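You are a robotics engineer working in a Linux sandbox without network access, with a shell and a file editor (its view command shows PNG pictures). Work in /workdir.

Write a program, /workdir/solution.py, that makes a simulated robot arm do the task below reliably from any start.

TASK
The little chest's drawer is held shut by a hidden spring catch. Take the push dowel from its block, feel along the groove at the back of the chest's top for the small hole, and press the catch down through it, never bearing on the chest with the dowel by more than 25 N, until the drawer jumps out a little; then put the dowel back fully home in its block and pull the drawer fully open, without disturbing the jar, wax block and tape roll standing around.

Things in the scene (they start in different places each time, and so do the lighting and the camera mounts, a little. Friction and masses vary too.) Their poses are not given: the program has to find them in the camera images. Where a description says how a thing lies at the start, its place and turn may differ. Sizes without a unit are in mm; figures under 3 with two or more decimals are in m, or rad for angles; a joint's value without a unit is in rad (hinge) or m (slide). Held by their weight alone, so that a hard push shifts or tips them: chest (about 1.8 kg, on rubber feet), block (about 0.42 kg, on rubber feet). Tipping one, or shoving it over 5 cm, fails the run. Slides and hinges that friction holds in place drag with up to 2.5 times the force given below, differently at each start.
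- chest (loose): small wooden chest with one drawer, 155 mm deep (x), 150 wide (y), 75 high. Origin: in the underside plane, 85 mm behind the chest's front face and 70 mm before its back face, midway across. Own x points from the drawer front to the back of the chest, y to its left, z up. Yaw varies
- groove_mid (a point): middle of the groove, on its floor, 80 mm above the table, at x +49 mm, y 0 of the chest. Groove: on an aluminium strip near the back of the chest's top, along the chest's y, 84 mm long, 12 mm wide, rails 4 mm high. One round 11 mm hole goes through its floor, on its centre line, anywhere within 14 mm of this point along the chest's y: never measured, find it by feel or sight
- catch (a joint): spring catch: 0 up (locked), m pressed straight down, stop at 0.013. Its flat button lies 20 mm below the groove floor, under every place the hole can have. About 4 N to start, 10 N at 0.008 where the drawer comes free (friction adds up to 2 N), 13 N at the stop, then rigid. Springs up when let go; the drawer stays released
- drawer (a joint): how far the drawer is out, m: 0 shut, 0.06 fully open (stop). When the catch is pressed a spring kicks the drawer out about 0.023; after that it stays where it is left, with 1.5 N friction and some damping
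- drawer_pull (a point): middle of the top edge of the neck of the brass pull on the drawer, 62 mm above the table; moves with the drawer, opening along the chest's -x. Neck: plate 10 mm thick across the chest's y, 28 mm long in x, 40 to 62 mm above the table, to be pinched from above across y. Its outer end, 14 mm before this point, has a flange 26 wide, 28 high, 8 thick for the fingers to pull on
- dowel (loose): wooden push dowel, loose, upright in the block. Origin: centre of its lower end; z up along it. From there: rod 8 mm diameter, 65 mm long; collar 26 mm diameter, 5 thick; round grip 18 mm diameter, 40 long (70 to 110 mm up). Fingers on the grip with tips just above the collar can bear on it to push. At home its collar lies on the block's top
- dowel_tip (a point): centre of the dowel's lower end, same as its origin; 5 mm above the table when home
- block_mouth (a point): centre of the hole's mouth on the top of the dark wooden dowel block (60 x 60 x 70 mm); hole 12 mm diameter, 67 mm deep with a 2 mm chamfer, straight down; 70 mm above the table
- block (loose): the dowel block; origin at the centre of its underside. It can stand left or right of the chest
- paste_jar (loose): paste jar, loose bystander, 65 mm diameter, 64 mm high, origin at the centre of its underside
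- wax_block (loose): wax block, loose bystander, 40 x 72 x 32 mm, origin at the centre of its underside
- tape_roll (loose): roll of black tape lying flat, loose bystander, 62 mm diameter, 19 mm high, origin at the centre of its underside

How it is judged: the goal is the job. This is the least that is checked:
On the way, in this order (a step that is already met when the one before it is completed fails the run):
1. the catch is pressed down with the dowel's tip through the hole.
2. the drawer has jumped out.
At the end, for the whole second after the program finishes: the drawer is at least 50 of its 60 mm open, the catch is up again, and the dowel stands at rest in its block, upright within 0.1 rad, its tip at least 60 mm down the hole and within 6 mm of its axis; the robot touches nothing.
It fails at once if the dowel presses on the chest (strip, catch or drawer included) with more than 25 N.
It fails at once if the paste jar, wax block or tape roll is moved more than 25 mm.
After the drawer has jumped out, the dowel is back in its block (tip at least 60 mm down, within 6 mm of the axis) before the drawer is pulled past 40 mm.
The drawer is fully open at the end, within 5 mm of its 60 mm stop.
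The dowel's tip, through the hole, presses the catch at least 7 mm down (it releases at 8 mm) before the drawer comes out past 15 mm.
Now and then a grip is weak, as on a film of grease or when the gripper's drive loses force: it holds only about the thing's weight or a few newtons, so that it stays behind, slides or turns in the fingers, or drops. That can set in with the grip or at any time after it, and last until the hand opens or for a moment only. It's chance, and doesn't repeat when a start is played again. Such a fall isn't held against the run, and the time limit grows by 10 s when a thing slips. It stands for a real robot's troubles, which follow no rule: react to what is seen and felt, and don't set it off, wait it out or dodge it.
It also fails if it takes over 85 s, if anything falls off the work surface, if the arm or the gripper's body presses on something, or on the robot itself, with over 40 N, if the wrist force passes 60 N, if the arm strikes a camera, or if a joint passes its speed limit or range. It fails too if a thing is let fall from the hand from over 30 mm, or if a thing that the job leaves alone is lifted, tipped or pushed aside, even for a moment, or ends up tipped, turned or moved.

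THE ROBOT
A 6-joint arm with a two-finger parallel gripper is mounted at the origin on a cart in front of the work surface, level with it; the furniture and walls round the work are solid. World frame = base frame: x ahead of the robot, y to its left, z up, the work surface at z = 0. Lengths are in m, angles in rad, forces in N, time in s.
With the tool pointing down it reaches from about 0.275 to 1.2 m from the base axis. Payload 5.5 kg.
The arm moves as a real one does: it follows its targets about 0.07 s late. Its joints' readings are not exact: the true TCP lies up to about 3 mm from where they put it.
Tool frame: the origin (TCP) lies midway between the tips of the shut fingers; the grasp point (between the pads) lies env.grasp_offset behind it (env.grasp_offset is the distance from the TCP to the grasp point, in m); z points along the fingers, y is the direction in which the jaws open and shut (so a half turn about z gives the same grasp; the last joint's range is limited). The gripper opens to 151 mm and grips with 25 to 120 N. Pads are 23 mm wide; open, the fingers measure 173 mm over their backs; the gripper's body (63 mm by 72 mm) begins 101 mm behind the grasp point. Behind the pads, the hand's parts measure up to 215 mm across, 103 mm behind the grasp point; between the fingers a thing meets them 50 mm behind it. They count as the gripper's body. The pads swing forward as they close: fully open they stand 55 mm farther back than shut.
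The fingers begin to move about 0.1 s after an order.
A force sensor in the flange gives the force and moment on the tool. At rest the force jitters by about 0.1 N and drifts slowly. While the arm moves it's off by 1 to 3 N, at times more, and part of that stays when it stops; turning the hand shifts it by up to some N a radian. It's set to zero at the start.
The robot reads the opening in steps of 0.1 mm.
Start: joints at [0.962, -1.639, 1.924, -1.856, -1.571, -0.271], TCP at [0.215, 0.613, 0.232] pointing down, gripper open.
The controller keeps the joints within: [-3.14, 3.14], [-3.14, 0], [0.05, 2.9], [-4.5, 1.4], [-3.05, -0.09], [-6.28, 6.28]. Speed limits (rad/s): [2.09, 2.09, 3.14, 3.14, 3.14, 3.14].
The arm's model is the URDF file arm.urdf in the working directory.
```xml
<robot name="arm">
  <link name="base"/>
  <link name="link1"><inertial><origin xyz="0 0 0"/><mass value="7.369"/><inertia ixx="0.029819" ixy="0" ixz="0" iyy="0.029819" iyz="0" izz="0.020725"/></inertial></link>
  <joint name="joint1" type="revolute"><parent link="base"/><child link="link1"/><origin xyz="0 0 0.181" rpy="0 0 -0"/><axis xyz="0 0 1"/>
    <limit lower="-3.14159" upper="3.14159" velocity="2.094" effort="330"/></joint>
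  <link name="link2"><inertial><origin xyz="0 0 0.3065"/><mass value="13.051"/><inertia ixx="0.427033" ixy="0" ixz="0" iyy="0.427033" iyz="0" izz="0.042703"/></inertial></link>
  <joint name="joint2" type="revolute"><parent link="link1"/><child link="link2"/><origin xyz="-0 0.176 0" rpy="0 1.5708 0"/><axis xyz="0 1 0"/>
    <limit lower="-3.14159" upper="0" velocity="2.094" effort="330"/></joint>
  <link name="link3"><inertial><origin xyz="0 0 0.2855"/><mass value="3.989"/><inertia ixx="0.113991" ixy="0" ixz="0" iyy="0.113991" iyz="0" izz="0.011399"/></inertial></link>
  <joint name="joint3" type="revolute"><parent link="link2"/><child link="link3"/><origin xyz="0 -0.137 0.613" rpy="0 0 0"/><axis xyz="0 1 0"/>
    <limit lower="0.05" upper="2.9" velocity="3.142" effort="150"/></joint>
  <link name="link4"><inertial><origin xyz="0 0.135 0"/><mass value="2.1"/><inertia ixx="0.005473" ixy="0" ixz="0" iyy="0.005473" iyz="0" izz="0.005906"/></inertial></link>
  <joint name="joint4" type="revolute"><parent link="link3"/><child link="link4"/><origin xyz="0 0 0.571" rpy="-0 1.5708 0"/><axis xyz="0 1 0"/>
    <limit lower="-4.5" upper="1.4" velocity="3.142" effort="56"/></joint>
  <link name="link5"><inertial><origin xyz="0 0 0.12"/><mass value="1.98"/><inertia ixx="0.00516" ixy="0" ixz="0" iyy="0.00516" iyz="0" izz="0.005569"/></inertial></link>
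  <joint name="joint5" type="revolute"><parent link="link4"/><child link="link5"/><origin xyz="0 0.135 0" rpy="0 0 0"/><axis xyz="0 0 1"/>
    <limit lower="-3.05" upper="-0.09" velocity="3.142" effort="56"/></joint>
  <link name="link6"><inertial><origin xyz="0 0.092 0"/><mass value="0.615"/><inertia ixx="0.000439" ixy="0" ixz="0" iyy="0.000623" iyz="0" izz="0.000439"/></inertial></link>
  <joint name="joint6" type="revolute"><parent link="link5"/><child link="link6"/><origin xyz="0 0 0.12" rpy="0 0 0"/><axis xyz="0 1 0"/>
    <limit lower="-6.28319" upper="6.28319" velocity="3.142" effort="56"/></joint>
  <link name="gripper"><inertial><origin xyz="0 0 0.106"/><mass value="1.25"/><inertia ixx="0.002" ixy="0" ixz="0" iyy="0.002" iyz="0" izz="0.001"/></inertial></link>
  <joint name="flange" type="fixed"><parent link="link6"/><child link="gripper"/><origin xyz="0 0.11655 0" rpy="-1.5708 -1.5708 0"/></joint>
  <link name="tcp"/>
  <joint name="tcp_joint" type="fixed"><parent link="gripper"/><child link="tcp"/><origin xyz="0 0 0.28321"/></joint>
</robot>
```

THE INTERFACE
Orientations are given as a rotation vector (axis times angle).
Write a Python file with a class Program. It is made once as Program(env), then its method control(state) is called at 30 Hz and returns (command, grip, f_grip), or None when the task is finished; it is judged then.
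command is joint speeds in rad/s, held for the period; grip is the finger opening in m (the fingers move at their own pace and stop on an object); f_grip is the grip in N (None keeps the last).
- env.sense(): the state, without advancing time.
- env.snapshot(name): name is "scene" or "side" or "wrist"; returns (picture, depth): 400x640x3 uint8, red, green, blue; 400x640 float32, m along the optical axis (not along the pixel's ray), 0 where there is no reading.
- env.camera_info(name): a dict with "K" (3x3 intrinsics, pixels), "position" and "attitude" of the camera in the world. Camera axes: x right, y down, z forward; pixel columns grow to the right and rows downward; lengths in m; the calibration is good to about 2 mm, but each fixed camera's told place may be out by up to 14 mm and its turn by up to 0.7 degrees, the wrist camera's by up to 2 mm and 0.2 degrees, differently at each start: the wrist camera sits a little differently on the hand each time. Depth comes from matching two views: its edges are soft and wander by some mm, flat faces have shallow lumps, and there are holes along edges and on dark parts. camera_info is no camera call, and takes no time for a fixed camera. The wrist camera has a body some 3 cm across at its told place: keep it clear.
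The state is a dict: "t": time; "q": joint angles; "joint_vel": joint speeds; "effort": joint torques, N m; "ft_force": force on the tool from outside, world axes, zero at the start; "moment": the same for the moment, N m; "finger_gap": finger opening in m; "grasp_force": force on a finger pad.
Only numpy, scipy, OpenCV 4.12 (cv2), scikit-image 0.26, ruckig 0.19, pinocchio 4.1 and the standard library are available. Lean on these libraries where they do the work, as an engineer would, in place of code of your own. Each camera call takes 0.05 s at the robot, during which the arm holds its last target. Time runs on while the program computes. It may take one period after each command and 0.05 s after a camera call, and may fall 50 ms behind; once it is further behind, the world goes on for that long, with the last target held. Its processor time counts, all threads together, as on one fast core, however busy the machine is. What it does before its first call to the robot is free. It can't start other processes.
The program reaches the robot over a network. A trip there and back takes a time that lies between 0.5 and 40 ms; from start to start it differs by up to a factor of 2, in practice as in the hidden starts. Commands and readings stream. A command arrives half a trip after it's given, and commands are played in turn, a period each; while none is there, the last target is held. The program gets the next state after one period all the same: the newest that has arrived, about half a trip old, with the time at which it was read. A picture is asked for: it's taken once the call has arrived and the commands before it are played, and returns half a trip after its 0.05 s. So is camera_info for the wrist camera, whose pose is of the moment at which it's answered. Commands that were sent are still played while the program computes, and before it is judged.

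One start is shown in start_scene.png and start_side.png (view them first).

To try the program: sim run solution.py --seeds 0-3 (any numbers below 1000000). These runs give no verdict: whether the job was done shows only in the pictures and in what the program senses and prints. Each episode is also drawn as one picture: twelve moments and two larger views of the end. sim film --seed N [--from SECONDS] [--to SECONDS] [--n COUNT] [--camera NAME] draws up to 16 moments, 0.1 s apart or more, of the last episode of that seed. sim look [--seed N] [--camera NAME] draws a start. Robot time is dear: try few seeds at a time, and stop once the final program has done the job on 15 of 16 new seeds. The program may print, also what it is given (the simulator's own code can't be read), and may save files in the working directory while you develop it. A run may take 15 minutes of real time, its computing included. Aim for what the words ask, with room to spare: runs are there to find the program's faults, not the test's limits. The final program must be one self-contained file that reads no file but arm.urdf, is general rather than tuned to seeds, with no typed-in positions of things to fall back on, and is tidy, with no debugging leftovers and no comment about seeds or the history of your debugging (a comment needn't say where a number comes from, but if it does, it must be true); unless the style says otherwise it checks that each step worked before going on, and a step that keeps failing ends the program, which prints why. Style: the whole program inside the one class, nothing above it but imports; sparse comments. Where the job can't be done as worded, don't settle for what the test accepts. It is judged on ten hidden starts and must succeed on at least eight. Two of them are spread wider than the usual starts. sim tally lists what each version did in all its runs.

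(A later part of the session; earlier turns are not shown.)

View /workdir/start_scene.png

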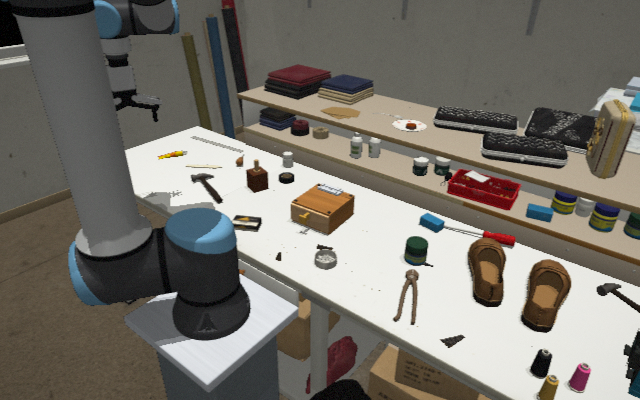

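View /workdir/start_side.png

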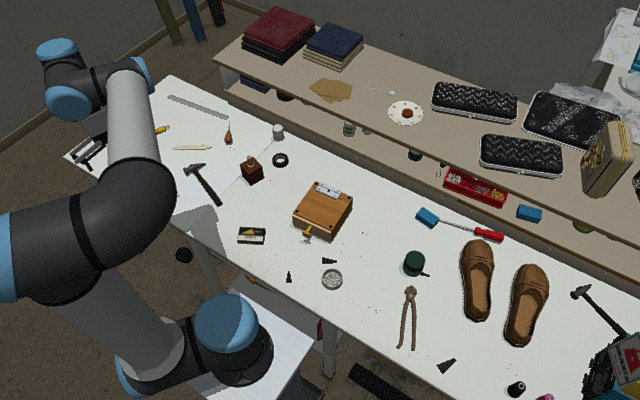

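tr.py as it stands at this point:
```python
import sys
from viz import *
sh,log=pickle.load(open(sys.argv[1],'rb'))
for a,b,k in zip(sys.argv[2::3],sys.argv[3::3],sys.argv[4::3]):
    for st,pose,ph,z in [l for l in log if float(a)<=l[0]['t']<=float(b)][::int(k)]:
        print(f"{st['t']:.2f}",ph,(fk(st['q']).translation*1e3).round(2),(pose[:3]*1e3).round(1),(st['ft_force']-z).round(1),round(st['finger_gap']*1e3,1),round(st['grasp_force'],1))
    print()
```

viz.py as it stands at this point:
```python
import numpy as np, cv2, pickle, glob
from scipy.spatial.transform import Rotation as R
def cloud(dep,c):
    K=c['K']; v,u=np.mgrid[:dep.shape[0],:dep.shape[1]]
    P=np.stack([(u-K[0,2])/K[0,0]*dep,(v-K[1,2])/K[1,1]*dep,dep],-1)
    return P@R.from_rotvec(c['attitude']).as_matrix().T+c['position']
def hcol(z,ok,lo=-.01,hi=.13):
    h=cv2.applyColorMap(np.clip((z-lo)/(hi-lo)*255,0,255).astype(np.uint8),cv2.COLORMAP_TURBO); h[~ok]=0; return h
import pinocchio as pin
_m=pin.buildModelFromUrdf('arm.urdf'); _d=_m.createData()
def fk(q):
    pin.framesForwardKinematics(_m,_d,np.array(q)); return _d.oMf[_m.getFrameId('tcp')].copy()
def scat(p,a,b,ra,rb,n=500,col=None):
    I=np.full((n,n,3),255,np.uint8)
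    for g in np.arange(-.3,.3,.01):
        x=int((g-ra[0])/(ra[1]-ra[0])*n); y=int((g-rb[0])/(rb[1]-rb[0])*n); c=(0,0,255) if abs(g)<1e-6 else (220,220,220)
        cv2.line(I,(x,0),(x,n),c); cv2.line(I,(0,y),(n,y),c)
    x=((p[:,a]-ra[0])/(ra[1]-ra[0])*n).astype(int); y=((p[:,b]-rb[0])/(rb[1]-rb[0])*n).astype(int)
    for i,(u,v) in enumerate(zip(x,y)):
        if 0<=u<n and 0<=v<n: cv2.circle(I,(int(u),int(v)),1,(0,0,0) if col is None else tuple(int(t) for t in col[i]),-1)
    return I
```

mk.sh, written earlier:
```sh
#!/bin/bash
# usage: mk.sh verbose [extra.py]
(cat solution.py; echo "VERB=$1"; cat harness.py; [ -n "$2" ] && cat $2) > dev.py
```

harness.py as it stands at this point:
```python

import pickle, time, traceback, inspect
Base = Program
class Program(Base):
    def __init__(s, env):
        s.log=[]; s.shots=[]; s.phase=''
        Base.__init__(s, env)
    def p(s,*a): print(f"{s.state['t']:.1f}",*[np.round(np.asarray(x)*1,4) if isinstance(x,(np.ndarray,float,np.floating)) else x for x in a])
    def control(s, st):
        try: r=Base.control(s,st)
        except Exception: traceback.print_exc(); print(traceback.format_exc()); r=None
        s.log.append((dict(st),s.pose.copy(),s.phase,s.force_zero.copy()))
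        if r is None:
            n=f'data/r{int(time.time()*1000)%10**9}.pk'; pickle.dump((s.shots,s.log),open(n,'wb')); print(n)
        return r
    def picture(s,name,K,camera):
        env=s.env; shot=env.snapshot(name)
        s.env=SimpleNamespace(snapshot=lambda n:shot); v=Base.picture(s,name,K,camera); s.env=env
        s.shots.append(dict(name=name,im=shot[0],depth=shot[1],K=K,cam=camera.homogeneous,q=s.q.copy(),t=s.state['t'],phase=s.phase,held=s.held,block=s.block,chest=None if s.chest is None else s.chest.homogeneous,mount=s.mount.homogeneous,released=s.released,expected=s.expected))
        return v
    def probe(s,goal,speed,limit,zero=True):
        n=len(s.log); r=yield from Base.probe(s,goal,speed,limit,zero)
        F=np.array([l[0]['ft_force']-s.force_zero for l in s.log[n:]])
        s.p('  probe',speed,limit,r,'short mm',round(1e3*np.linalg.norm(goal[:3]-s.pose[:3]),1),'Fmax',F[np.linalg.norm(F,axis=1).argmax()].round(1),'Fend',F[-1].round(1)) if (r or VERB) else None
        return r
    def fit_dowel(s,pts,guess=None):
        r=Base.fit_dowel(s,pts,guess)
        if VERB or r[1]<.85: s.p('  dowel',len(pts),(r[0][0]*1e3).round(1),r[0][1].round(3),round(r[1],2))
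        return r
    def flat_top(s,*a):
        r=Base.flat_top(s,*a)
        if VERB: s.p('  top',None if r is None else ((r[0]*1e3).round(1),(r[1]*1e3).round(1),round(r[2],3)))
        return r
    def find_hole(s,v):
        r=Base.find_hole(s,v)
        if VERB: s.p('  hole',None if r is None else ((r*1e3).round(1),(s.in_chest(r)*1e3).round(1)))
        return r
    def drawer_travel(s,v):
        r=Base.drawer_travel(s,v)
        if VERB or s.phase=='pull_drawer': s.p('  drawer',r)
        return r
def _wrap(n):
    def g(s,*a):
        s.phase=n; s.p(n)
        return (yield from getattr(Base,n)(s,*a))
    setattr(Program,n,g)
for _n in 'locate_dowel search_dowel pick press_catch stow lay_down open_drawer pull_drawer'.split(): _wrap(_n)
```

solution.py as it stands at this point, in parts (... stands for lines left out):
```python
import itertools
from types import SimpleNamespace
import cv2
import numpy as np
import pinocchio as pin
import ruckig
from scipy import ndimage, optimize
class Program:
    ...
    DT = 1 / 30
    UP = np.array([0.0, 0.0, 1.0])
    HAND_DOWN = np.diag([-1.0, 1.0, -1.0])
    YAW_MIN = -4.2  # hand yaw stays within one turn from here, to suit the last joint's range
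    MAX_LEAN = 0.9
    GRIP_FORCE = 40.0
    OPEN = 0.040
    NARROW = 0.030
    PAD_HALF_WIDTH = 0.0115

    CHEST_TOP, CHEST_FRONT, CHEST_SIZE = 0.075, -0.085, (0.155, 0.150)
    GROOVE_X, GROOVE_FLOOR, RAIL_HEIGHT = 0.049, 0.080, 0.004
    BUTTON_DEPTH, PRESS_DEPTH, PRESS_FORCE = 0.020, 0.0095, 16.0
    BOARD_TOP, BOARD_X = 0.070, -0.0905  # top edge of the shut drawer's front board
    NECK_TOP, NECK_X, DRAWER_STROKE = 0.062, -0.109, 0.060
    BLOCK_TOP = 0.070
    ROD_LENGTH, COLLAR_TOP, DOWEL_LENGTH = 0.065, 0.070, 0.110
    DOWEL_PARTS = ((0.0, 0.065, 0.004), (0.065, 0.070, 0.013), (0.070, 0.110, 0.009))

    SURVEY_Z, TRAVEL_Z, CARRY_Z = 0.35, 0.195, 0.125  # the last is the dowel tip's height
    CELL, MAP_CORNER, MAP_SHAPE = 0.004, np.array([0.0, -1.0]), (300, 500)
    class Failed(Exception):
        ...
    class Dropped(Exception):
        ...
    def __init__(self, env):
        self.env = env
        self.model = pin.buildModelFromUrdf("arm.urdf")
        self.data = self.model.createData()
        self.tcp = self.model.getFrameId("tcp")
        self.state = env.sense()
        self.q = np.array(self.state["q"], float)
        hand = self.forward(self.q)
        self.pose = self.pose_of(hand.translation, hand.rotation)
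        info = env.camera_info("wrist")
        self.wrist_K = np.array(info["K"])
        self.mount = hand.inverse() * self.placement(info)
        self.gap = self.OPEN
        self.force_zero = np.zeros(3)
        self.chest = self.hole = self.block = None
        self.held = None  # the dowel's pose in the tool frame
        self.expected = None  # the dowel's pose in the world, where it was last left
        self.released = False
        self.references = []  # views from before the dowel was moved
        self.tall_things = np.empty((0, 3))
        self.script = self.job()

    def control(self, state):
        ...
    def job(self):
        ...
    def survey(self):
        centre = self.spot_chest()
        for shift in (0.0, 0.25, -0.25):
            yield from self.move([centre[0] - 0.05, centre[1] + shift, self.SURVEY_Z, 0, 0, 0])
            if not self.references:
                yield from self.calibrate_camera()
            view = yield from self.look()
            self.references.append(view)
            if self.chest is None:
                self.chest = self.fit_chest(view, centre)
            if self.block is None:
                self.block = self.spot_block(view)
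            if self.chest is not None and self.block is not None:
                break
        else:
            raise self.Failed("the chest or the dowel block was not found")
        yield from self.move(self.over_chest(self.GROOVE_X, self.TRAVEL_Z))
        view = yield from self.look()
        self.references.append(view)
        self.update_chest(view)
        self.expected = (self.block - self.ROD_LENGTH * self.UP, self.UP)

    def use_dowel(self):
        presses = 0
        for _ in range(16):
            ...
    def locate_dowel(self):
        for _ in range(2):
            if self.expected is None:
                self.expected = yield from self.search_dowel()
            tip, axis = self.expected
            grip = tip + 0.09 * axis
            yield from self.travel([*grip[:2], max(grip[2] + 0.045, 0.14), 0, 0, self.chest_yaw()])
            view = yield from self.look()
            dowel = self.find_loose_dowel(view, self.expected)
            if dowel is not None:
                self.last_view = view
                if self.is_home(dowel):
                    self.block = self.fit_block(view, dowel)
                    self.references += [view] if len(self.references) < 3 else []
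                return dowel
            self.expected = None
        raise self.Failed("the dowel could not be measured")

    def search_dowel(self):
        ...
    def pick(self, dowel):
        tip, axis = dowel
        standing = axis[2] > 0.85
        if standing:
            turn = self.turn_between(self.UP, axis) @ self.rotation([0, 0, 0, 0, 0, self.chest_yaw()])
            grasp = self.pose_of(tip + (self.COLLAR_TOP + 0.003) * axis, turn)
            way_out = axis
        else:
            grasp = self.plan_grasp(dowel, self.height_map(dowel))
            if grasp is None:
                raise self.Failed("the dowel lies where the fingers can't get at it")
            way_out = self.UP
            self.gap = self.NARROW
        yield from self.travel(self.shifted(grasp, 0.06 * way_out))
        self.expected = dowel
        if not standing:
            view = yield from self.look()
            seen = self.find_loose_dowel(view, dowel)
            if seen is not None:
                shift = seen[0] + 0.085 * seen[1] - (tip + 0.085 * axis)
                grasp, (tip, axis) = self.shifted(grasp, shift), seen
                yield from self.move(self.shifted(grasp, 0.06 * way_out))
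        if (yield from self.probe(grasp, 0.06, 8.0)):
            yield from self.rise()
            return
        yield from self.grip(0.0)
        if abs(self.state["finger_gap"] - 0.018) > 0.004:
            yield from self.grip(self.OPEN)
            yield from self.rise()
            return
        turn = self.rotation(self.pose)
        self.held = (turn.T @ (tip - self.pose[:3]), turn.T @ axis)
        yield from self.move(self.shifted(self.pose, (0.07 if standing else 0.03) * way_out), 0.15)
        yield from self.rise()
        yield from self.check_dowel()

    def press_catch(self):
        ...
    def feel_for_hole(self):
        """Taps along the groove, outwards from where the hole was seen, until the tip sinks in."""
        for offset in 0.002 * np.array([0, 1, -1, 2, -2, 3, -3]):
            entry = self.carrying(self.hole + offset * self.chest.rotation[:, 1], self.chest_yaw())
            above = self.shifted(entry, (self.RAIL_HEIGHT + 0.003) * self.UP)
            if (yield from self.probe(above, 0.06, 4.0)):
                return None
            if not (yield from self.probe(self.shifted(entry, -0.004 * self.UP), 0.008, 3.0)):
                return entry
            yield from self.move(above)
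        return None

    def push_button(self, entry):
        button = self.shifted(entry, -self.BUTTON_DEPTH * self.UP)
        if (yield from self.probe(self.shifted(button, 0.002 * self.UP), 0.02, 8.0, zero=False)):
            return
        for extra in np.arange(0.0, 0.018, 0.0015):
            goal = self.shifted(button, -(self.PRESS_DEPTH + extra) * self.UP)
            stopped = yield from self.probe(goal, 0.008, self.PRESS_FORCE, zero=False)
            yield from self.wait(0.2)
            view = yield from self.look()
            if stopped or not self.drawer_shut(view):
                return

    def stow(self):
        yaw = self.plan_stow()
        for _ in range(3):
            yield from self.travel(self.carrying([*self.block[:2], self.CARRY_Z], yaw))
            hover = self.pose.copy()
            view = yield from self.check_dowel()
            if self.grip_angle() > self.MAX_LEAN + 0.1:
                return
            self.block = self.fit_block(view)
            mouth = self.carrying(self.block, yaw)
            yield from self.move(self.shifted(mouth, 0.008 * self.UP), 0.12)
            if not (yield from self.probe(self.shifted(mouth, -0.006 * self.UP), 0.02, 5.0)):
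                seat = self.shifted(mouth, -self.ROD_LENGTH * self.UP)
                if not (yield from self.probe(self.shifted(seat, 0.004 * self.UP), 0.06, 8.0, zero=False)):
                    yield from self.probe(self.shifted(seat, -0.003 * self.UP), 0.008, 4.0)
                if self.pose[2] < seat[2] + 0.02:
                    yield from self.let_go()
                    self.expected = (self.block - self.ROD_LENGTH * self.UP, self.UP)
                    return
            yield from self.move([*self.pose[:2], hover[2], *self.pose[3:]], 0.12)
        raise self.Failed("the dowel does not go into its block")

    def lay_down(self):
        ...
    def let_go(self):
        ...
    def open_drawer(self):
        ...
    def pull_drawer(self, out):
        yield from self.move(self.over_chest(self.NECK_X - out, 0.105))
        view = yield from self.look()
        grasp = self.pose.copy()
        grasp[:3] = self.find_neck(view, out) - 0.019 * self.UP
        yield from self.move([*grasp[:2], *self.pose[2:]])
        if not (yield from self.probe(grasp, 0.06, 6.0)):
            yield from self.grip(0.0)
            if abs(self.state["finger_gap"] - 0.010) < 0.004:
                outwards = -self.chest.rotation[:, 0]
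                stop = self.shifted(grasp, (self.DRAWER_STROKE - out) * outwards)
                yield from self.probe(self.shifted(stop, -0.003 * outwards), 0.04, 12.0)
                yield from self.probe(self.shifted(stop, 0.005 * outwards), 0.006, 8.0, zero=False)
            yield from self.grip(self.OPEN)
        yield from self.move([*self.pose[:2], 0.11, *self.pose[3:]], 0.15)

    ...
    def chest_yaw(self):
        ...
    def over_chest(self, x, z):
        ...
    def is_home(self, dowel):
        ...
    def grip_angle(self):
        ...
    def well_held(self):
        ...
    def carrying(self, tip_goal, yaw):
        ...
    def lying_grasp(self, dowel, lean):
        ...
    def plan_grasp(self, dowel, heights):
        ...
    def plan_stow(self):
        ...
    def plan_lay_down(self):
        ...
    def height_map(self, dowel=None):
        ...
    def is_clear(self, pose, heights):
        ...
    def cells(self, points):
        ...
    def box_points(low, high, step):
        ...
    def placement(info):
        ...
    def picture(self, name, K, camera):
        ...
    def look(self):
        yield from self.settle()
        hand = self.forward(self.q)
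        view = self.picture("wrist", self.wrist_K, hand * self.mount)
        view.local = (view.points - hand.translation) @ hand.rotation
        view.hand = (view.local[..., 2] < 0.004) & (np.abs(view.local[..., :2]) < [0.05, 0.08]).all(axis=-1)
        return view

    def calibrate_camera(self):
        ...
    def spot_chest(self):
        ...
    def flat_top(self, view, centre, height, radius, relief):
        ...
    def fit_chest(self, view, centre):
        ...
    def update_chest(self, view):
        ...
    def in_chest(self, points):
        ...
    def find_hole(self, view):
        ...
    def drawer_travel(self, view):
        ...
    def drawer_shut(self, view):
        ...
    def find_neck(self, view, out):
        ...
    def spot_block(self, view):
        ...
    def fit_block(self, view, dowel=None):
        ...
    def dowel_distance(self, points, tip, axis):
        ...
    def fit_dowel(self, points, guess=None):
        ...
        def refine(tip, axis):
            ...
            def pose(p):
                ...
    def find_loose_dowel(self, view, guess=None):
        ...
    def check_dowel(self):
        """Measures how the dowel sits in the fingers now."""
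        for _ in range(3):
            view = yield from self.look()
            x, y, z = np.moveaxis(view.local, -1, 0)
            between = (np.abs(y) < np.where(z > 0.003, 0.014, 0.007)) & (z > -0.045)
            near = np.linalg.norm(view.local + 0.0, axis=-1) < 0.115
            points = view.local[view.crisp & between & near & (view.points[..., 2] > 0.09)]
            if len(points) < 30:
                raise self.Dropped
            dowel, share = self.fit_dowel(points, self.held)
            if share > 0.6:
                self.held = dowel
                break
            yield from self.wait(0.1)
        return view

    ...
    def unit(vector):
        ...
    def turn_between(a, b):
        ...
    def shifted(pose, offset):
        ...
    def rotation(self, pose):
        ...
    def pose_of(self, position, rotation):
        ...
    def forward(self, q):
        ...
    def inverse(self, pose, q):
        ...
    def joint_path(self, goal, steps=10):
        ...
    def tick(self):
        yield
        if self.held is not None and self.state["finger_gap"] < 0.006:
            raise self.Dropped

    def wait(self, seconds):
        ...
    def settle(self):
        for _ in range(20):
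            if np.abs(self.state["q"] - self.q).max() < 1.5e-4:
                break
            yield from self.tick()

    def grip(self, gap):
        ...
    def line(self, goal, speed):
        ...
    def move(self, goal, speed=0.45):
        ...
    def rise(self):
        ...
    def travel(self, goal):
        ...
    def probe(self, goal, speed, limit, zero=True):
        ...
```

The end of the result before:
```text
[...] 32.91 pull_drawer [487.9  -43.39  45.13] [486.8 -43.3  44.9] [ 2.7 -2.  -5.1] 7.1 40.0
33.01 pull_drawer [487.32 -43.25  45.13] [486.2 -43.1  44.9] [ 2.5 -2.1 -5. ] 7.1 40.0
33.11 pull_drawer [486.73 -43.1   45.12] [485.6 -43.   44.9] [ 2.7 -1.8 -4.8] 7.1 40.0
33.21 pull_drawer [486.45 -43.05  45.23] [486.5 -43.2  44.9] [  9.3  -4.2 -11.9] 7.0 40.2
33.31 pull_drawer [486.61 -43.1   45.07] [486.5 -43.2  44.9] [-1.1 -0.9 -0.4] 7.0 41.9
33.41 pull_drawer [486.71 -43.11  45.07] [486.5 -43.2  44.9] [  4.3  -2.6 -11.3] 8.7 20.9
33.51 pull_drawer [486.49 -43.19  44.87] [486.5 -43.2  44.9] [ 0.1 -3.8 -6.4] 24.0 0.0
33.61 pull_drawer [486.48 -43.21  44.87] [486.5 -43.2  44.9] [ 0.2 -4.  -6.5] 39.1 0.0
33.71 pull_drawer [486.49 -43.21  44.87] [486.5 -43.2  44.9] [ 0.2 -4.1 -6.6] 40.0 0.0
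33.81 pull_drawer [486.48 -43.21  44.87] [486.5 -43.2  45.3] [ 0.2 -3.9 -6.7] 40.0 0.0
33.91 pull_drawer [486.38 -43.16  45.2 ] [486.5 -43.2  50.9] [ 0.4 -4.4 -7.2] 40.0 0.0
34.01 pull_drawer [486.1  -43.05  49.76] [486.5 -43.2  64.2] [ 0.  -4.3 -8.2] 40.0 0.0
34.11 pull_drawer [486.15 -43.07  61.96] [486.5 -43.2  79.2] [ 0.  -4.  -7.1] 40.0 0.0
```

```bash
cd /workdir; python - <<'E'
s=open('solution.py').read()
def rep(a,b):
    global s
    assert s.count(a)==1,(a,s.count(a)); s=s.replace(a,b)
rep("0.020, 0.0095, 16.0","0.020, 0.0100, 16.0")
rep("""        self.expected = (self.block - self.ROD_LENGTH * self.UP, self.UP)

    def use_dowel""","""        self.expected = (self.block - self.ROD_LENGTH * self.UP, self.UP)
        self.expected = yield from self.locate_dowel()
        self.references.append(self.last_view)

    def use_dowel""")
rep("""                    self.references += [view] if len(self.references) < 3 else []
""","")
rep("""        self.tall_things = np.empty((0, 3))
""","""        self.last_view = None  # the view in which the loose dowel was last measured
        self.tall_things = np.empty((0, 3))
""")
rep("""        if abs(self.state["finger_gap"] - 0.018) > 0.004:""","""        if not 0.012 < self.state["finger_gap"] < 0.021:""")
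rep("""            if abs(self.state["finger_gap"] - 0.010) < 0.004:""","""            if 0.004 < self.state["finger_gap"] < 0.014:""")
rep("""self.state["finger_gap"] < 0.006:""","""self.state["finger_gap"] < 0.003:""")
rep("-0.004 * self.UP), 0.008, 3.0)","-0.003 * self.UP), 0.005, 3.0)")
rep("""        if (yield from self.probe(self.shifted(button, 0.002 * self.UP), 0.02, 8.0, zero=False)):
            return
        for extra in np.arange(0.0, 0.018, 0.0015):
            goal = self.shifted(button, -(self.PRESS_DEPTH + extra) * self.UP)
            stopped = yield from self.probe(goal, 0.008, self.PRESS_FORCE, zero=False)
""","""        if not (yield from self.probe(self.shifted(button, -0.016 * self.UP), 0.012, 3.5)):
            return
        button = self.pose.copy()
        for extra in np.arange(0.0, 0.018, 0.0015):
            goal = self.shifted(button, -(self.PRESS_DEPTH + extra) * self.UP)
            stopped = yield from self.probe(goal, 0.005, self.PRESS_FORCE, zero=False)
""")
rep("""        for _ in range(20):
            if np.abs(self.state["q"] - self.q).max() < 1.5e-4:
                break
            yield from self.tick()
""","""        for _ in range(20):
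            before = self.state
            yield from self.tick()
            if self.state["t"] > before["t"] and np.abs(self.state["q"] - before["q"]).max() < 6e-5:
                break
""")
rep("""        hand = self.forward(self.q)
        view = self.picture(""","""        hand = self.forward(np.array(self.state["q"]))
        view = self.picture(""")
rep("view.local + 0.0","view.local")
open('solution.py','w').write(s)
E
sed -i "s/q=s.q.copy(),t=/q=np.array(s.state['q']),t=/" harness.py
./mk.sh 1; sim run dev.py --seeds 1-4 | grep -v "top (\|False"
```

```text
seed 1: ran (47.13 s, 0.13 s of it while the program computed)
  peaks (forces smoothed over 0.04 s; joint_speed as a share of its limit): {'wrist_N': 13.88, 'joint_speed': 0.6}
  printed:
    4.0   hole (array([569.5, 131.4,  82.1]), array([47.8,  5.7, 80. ]))
    4.0 locate_dowel
    5.7   dowel 490 [ 577.1 -300.3    7.3] [0.014 0.011 1.   ] 0.99
    5.7 locate_dowel
    6.2   dowel 497 [ 578.3 -300.3    7.5] [0.002 0.012 1.   ] 0.99
    6.2 pick
    10.1   dowel 760 [ 0.1  1.  73.3] [-0.001 -0.011 -1.   ] 0.99
    10.1 press_catch
    11.8   dowel 769 [-0.1  0.7 73.2] [ 0.001 -0.008 -1.   ] 0.99
    11.8   hole (array([569.6, 131.7,  82.2]), array([47.9,  5.6, 80. ]))
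    11.8   drawer -0.0002
    17.2   probe 0.012 3.5 True short mm 15.8 Fmax [-1.2  1.2  9.9] Fend [-1.3  1.2  6.5]
    19.9   drawer 0.0195
    21.0   dowel 776 [ 0.   0.6 73.2] [-0.    -0.005 -1.   ] 1.0
    21.0   drawer 0.0206
    21.0 stow
    22.7   dowel 769 [-0.1  1.2 73.3] [ 0.002 -0.012 -1.   ] 1.0
    26.8   probe 0.008 4.0 True short mm 3.1 Fmax [-4.1  3.5 13.7] Fend [-3.3  2.6  8.6]
    27.9 locate_dowel
    28.4   dowel 512 [ 575.7 -301.4    7.3] [0.017 0.023 1.   ] 0.99
    28.4 open_drawer
    30.2   hole (array([569.4, 131.7,  81.7]), array([47.3,  7. , 80. ]))
    30.2   drawer 0.0219
    30.2 pull_drawer
    31.3   drawer 0.0232
    35.1   probe 0.006 8.0 True short mm 8.4 Fmax [  9.4  -1.6 -11.1] Fend [ 6.1 -2.  -8.7]
    37.9   hole (array([569.4, 132.1,  81.7]), array([47.4,  6.2, 80. ]))
    37.9   drawer 0.0562
    37.9 pull_drawer
    39.1   drawer 0.0574
    42.9   probe 0.006 8.0 True short mm 5.0 Fmax [ 10.7   1.  -10.3] Fend [ 4.2 -0.1 -6.4]
    45.7   hole None
    45.7   drawer 0.0603
    Done at 45.7 s.
    data/r215120729.pk
seed 2: ran (39.28 s, 0.1 s of it while the program computed)
  peaks (forces smoothed over 0.04 s; joint_speed as a share of its limit): {'wrist_N': 14.25, 'joint_speed': 0.6}
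  printed:
    4.0   hole (array([672.5, -11.3,  82.3]), array([48.9, 11.1, 80. ]))
    4.0 locate_dowel
    5.5   dowel 449 [ 423.6 -191.4    6.2] [0.003 0.012 1.   ] 0.98
    5.5 locate_dowel
    6.0   dowel 494 [ 423.9 -191.2    6.3] [0.002 0.01  1.   ] 1.0
    6.0 pick
    9.9   dowel 772 [ 0.   0.5 73.2] [-0.003 -0.002 -1.   ] 1.0
    9.9 press_catch
    11.4   dowel 785 [ 0.3  0.2 73.5] [-0.004 -0.    -1.   ] 0.99
    11.4   hole (array([672.3, -11.1,  82.4]), array([48.6, 12. , 80. ]))
    11.4   drawer -0.0011
    16.8   probe 0.012 3.5 True short mm 15.6 Fmax [-1.2  0.2  8.9] Fend [-0.9  0.1  7.2]
    19.4   drawer 0.0188
    20.5   dowel 773 [ 0.   0.9 73.4] [-0.003 -0.007 -1.   ] 0.99
    20.5   drawer 0.0203
    20.5 stow
    22.0   dowel 779 [ 0.2  0.3 73.5] [-0.003 -0.002 -1.   ] 1.0
    26.2   probe 0.008 4.0 True short mm 2.9 Fmax [-4.4  4.6 16.7] Fend [-4.3  4.6 14. ]
    27.3 locate_dowel
    27.8   dowel 498 [ 422.5 -190.7    6.1] [0.003 0.007 1.   ] 0.99
    27.8 open_drawer
    29.1   hole (array([672.8, -11. ,  81.9]), array([47.4, 12.1, 80. ]))
    29.1   drawer 0.0229
    29.1 pull_drawer
    30.3   drawer 0.0235
    35.0   probe 0.006 8.0 True short mm 4.2 Fmax [  9.5  -3.1 -12.4] Fend [ 6.1 -2.6 -9.4]
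    37.8   hole (array([672.2, -11.2,  81.8]), array([46.5, 12. , 80. ]))
    37.8   drawer 0.0602
    Done at 37.8 s.
    data/r215103045.pk
seed 3: ran (46.84 s, 0.07 s of it while the program computed)
  peaks (forces smoothed over 0.04 s; joint_speed as a share of its limit): {'wrist_N': 13.55, 'joint_speed': 0.6}
  printed:
    4.1   hole (array([703.8,  34. ,  83.8]), array([48.1,  2.6, 80. ]))
    4.1 locate_dowel
    5.7   dowel 408 [ 454.1 -240.9    7.7] [0.016 0.002 1.   ] 0.99
    5.7 locate_dowel
    6.3   dowel 477 [ 456.4 -241.4    7.6] [-0.006  0.006  1.   ] 0.99
    6.3 pick
    10.2   dowel 776 [ 0.7 -1.2 73.1] [-0.008  0.01  -1.   ] 0.98
    10.2 press_catch
    11.8   dowel 774 [ 0.6 -0.  73.2] [-0.006 -0.002 -1.   ] 1.0
    11.8   hole (array([703.9,  34. ,  83.8]), array([48.5,  2.2, 80. ]))
    11.8   drawer -0.0013
    17.1   probe 0.012 3.5 True short mm 15.6 Fmax [-0.5  1.   9.5] Fend [-0.6  1.   8.2]
    19.7   drawer 0.0177
    20.8   dowel 769 [ 0.9  0.3 73.2] [-0.009 -0.006 -1.   ] 0.99
    20.8   drawer 0.02
    20.8 stow
    22.5   dowel 774 [ 0.6  0.3 73.2] [-0.006 -0.006 -1.   ] 0.99
    26.6   probe 0.008 4.0 True short mm 2.8 Fmax [-4.3  4.5 14.9] Fend [-4.3  4.5 12.9]
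    27.7 locate_dowel
    28.2   dowel 511 [ 453.9 -241.     7.7] [ 0.006 -0.002  1.   ] 0.99
    28.2 open_drawer
    29.7   hole (array([704.2,  33.5,  83.3]), array([48.1,  2.3, 80. ]))
    29.7   drawer 0.0211
    29.7 pull_drawer
    30.9   drawer 0.0227
    34.7   probe 0.006 8.0 True short mm 8.4 Fmax [  8.8  -2.2 -11.1] Fend [ 5.9 -2.4 -9.1]
    37.5   hole (array([704.1,  33.8,  83.3]), array([46.9,  3.1, 80. ]))
    37.5   drawer 0.0573
    37.5 pull_drawer
    38.7   drawer 0.0585
    42.6   probe 0.006 8.0 True short mm 4.5 Fmax [ 11.4   0.7 -11.8] Fend [ 7.2  0.4 -8.8]
    45.4   hole (array([702.7,  33.6,  83.2]), array([46.4,  1.2, 80. ]))
    45.4   drawer 0.0595
    Done at 45.4 s.
    data/r215117315.pk
seed 4: ran (46.01 s, 0.12 s of it while the program computed)
  peaks (forces smoothed over 0.04 s; joint_speed as a share of its limit): {'wrist_N': 12.59, 'joint_speed': 0.6}
  printed:
    4.0   hole (array([638. ,  95. ,  80.9]), array([49.3, -0. , 80. ]))
    4.0 locate_dowel
    5.4   dowel 474 [ 564.6 -185.9    5.6] [0.006 0.014 1.   ] 0.99
    5.4 locate_dowel
    5.9   dowel 503 [ 565.4 -185.4    5.6] [0.002 0.004 1.   ] 1.0
    5.9 pick
    9.8   dowel 765 [ 0.  -1.7 73.4] [ 0.     0.015 -1.   ] 1.0
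    9.8 press_catch
    11.3   dowel 770 [ 0.8 -0.9 73.4] [-0.009  0.008 -1.   ] 0.99
    11.3   hole (array([637.9,  94.7,  80.9]), array([48.8, -0.3, 80. ]))
    11.3   drawer -0.0007
    16.7   probe 0.012 3.5 True short mm 15.8 Fmax [-0.7 -0.1  7.8] Fend [-0.7 -0.1  6.8]
    19.3   drawer 0.0176
    20.4   dowel 773 [ 0.6 -0.9 73.4] [-0.007  0.008 -1.   ] 0.99
    20.4   drawer 0.0198
    20.4 stow
    21.9   dowel 774 [ 0.4 -1.4 73.3] [-0.003  0.013 -1.   ] 1.0
    26.0   probe 0.008 4.0 True short mm 3.1 Fmax [-3.5  2.9 12.3] Fend [-3.7  3.2 11. ]
    27.1 locate_dowel
    27.6   dowel 491 [ 564.  -183.8    5.7] [ 0.003 -0.003  1.   ] 0.99
    27.6 open_drawer
    29.1   hole (array([637.3,  95.6,  80.5]), array([47.3,  0.5, 80. ]))
    29.1   drawer 0.0217
    29.1 pull_drawer
    30.2   drawer 0.0231
    34.2   probe 0.006 8.0 True short mm 8.4 Fmax [ 8.1 -0.5 -8.9] Fend [ 5.7 -0.1 -7.1]
    36.9   hole (array([637.3,  95.5,  80.6]), array([47.7,  0.5, 80. ]))
    36.9   drawer 0.0553
    36.9 pull_drawer
    38.1   drawer 0.0572
    41.8   probe 0.006 8.0 True short mm 6.2 Fmax [ 13.1  -2.3 -12.6] Fend [ 8.2 -1.5 -9.4]
    44.6   hole (array([637.7,  95.2,  80.5]), array([47.1,  0.4, 80. ]))
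    44.6   drawer 0.0603
    Done at 44.6 s.
    data/r215122899.pk
seed 1 drawn, picture: /workdir/pics/film_8_1.png
seed 2 drawn, picture: /workdir/pics/film_8_2.png
seed 3 drawn, picture: /workdir/pics/film_8_3.png
seed 4 drawn, picture: /workdir/pics/film_8_4.png
4 run
```

```bash
cd /workdir; python tr.py data/r215122899.pk 31.8 34.5 3 39.6 42.2 3 | cut -d' ' -f1,3-; cat > hand.py <<'E'
import sys
from viz import *
rows=[]
for f in sys.argv[1:]:
    sh,log=pickle.load(open(f,'rb')); r=[];r2=[]
    for s in sh:
        if s['held'] is None: continue
        z=lambda I:cv2.resize(I[150:215,295:345],None,fx=6,fy=6,interpolation=cv2.INTER_NEAREST)
        I=z(s['im'][...,::-1]); D=z(hcol(s['depth'],s['depth']>0,.2,.37)); M=np.linalg.inv(s['mount']); K=s['K']
        for zz,rr in ((.073,.004),(.055,.004),(.005,.013),(-.037,.009)):
            for y in (-rr,rr):
                p=M@[0,y,zz,1]; u=K@p[:3]/p[2]; 
                for J in (I,D): cv2.circle(J,(int((u[0]-295+.5)*6),int((u[1]-150+.5)*6)),2,(0,0,255),-1)
        r.append(np.hstack([I,D]))
    rows.append(np.hstack([r[0],r[1],r[-1]]))
cv2.imwrite('m.png',np.vstack(rows))
E
python hand.py data/r215120729.pk data/r215122899.pk data/r214942027.pk
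```

View /workdir/m.png

```text
31.80 [461.78 132.57  51.31] [461.8 132.6  45.1] [-0.5 -0.6 -0.6] 40.0 0.0
31.90 [461.7  132.58  45.78] [461.8 132.6  43. ] [-0.1 -1.1 -0.8] 40.0 0.0
32.00 [461.57 132.58  43.03] [461.8 132.6  42.9] [-0.1 -1.1  0.2] 40.0 0.0
32.10 [461.68 132.58  42.76] [461.8 132.6  42.9] [-0.3 -0.9  0.5] 40.0 0.0
32.20 [461.76 132.57  42.84] [461.8 132.6  42.9] [-0.5 -0.9  0.6] 40.0 0.0
32.30 [461.78 132.57  42.86] [461.8 132.6  42.9] [-0.4 -1.1  0.3] 33.7 0.0
32.40 [461.78 132.57  42.86] [461.8 132.6  42.9] [-0.4 -0.8  0.3] 17.7 0.0
32.50 [461.97 132.55  43.12] [461.8 132.6  42.9] [-5.7 -1.  10.3] 7.4 39.8
32.60 [461.96 132.55  43.14] [461.8 132.6  42.9] [-4.8 -1.   9.1] 7.4 39.7
32.70 [461.96 132.55  43.14] [461.7 132.6  42.9] [-0.1 -0.   0.4] 7.4 39.7
32.80 [461.91 132.56  43.17] [459.9 133.   42.9] [ 2.9 -0.2 -2.4] 7.4 39.7
32.90 [460.79 132.8   43.26] [456.2 133.7  42.9] [ 7.5 -1.1 -8.4] 7.3 39.9
33.00 [457.37 133.51  43.23] [452.3 134.6  42.9] [ 8.1 -0.9 -8.4] 7.3 39.9
33.10 [453.43 134.34  43.21] [448.4 135.4  42.9] [ 7.7 -0.9 -8.2] 7.3 39.9
33.20 [449.49 135.17  43.2 ] [444.5 136.2  42.9] [ 8.4 -0.4 -8.7] 7.3 39.9
33.30 [445.55 136.    43.19] [440.6 137.   42.9] [ 8.8 -0.7 -8.4] 7.3 39.9
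33.40 [441.62 136.83  43.18] [436.7 137.8  42.9] [ 8.5 -0.4 -9.7] 7.3 39.9
33.50 [437.69 137.65  43.16] [432.7 138.7  42.9] [ 7.7 -0.3 -9.3] 7.3 39.9
33.60 [433.76 138.48  43.15] [429.1 139.4  42.9] [ 7.9 -0.6 -9.6] 7.3 39.9
33.70 [430.04 139.26  43.13] [427.3 139.8  42.9] [ 8.2 -1.  -8.5] 7.3 39.9
33.80 [427.98 139.7   43.13] [427.2 139.8  42.9] [ 7.6 -0.3 -8.3] 7.3 40.0
33.90 [427.65 139.77  43.14] [427.2 139.8  42.9] [ 8.1 -0.3 -8.5] 7.3 40.0
34.00 [427.65 139.77  43.13] [427.2 139.8  42.9] [ 7.6 -0.2 -8.1] 7.3 40.0
34.10 [427.62 139.78  43.13] [427.6 139.7  42.9] [ 8.1 -0.5 -8.9] 7.3 40.0
34.20 [427.73 139.72  43.04] [427.6 139.7  42.9] [ 1.9  0.1 -1.9] 7.3 40.9
34.30 [427.77 139.71  43.04] [427.6 139.7  42.9] [  8.4  -1.1 -13.8] 8.9 18.5
34.40 [427.64 139.74  42.87] [427.6 139.7  42.9] [ 4.9 -0.1 -8.5] 24.3 0.0
34.50 [427.64 139.74  42.86] [427.6 139.7  42.9] [ 5.  -0.1 -8.3] 39.2 0.0

39.60 [428.12 139.85  57.31] [428.1 139.9  50.5] [ 0.   0.5 -0.4] 40.0 0.0
39.70 [428.12 139.85  51.31] [428.1 139.9  45.1] [0.  0.3 0.9] 40.0 0.0
39.80 [428.04 139.86  45.77] [428.1 139.9  42.9] [-1.1  0.8 -0.9] 40.0 0.0
39.90 [427.92 139.86  42.98] [428.1 139.9  42.8] [-0.5  0.5 -0.6] 40.0 0.0
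40.00 [428.02 139.86  42.68] [428.1 139.9  42.8] [-0.7  0.7  0.1] 40.0 0.0
40.10 [428.1  139.85  42.75] [428.1 139.9  42.8] [-0.7  0.5  0.4] 40.0 0.0
40.20 [428.11 139.85  42.77] [428.1 139.9  42.8] [-0.8  0.4  0.4] 33.7 0.0
40.30 [428.11 139.86  42.77] [428.1 139.9  42.8] [-0.9  0.5  0.1] 17.7 0.0
40.40 [428.42 139.72  43.06] [428.1 139.9  42.8] [-3.5 -0.8  7.5] 7.3 40.3
40.50 [428.42 139.72  43.08] [428.1 139.9  42.8] [-3.1 -1.1  7. ] 7.3 40.2
40.60 [428.42 139.71  43.08] [428.  139.9  42.8] [ 0.1 -0.1 -0.1] 7.3 40.2
40.70 [428.39 139.72  43.09] [427.3 140.   42.8] [ 1.7 -0.3 -1.6] 7.3 40.0
40.80 [428.01 139.79  43.16] [426.5 140.2  42.8] [ 5.2 -0.9 -5.7] 7.3 39.9
40.90 [427.21 139.96  43.15] [426.4 140.2  42.8] [ 5.5 -1.  -5.5] 7.3 39.9
41.00 [427.   140.01  43.15] [426.4 140.2  42.8] [ 5.2 -0.9 -5.6] 7.3 39.9
41.10 [427.   140.01  43.15] [426.4 140.2  42.8] [ 5.4 -1.2 -5.4] 7.3 39.9
41.20 [426.98 140.01  43.15] [426.1 140.3  42.8] [ 5.4 -0.8 -5.4] 7.3 39.9
41.30 [426.77 140.06  43.15] [425.6 140.4  42.8] [ 5.6 -0.7 -5.7] 7.3 39.9
41.40 [426.25 140.16  43.14] [425.  140.5  42.8] [ 5.7 -1.  -5.6] 7.3 39.9
41.50 [425.66 140.29  43.14] [424.4 140.6  42.8] [ 5.8 -1.  -6.2] 7.3 39.9
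41.60 [425.07 140.41  43.14] [423.8 140.8  42.8] [ 5.7 -1.1 -5.9] 7.3 39.9
41.70 [424.61 140.51  43.19] [424.6 140.6  42.8] [ 10.6  -1.8 -10.2] 7.3 40.0
41.80 [424.73 140.45  43.1 ] [424.6 140.6  42.8] [ 0.1 -0.5 -0.5] 7.2 41.9
41.90 [424.9  140.43  43.06] [424.6 140.6  42.8] [-0.1 -1.   0.6] 7.2 42.1
42.00 [424.69 140.55  42.82] [424.6 140.6  42.8] [ 3.1  0.7 -6.8] 18.8 0.0
42.10 [424.63 140.59  42.77] [424.6 140.6  42.8] [ 2.9  1.  -7.2] 34.9 0.0
42.20 [424.63 140.59  42.77] [424.6 140.6  42.8] [ 2.9  0.9 -6.9] 40.0 0.0
```

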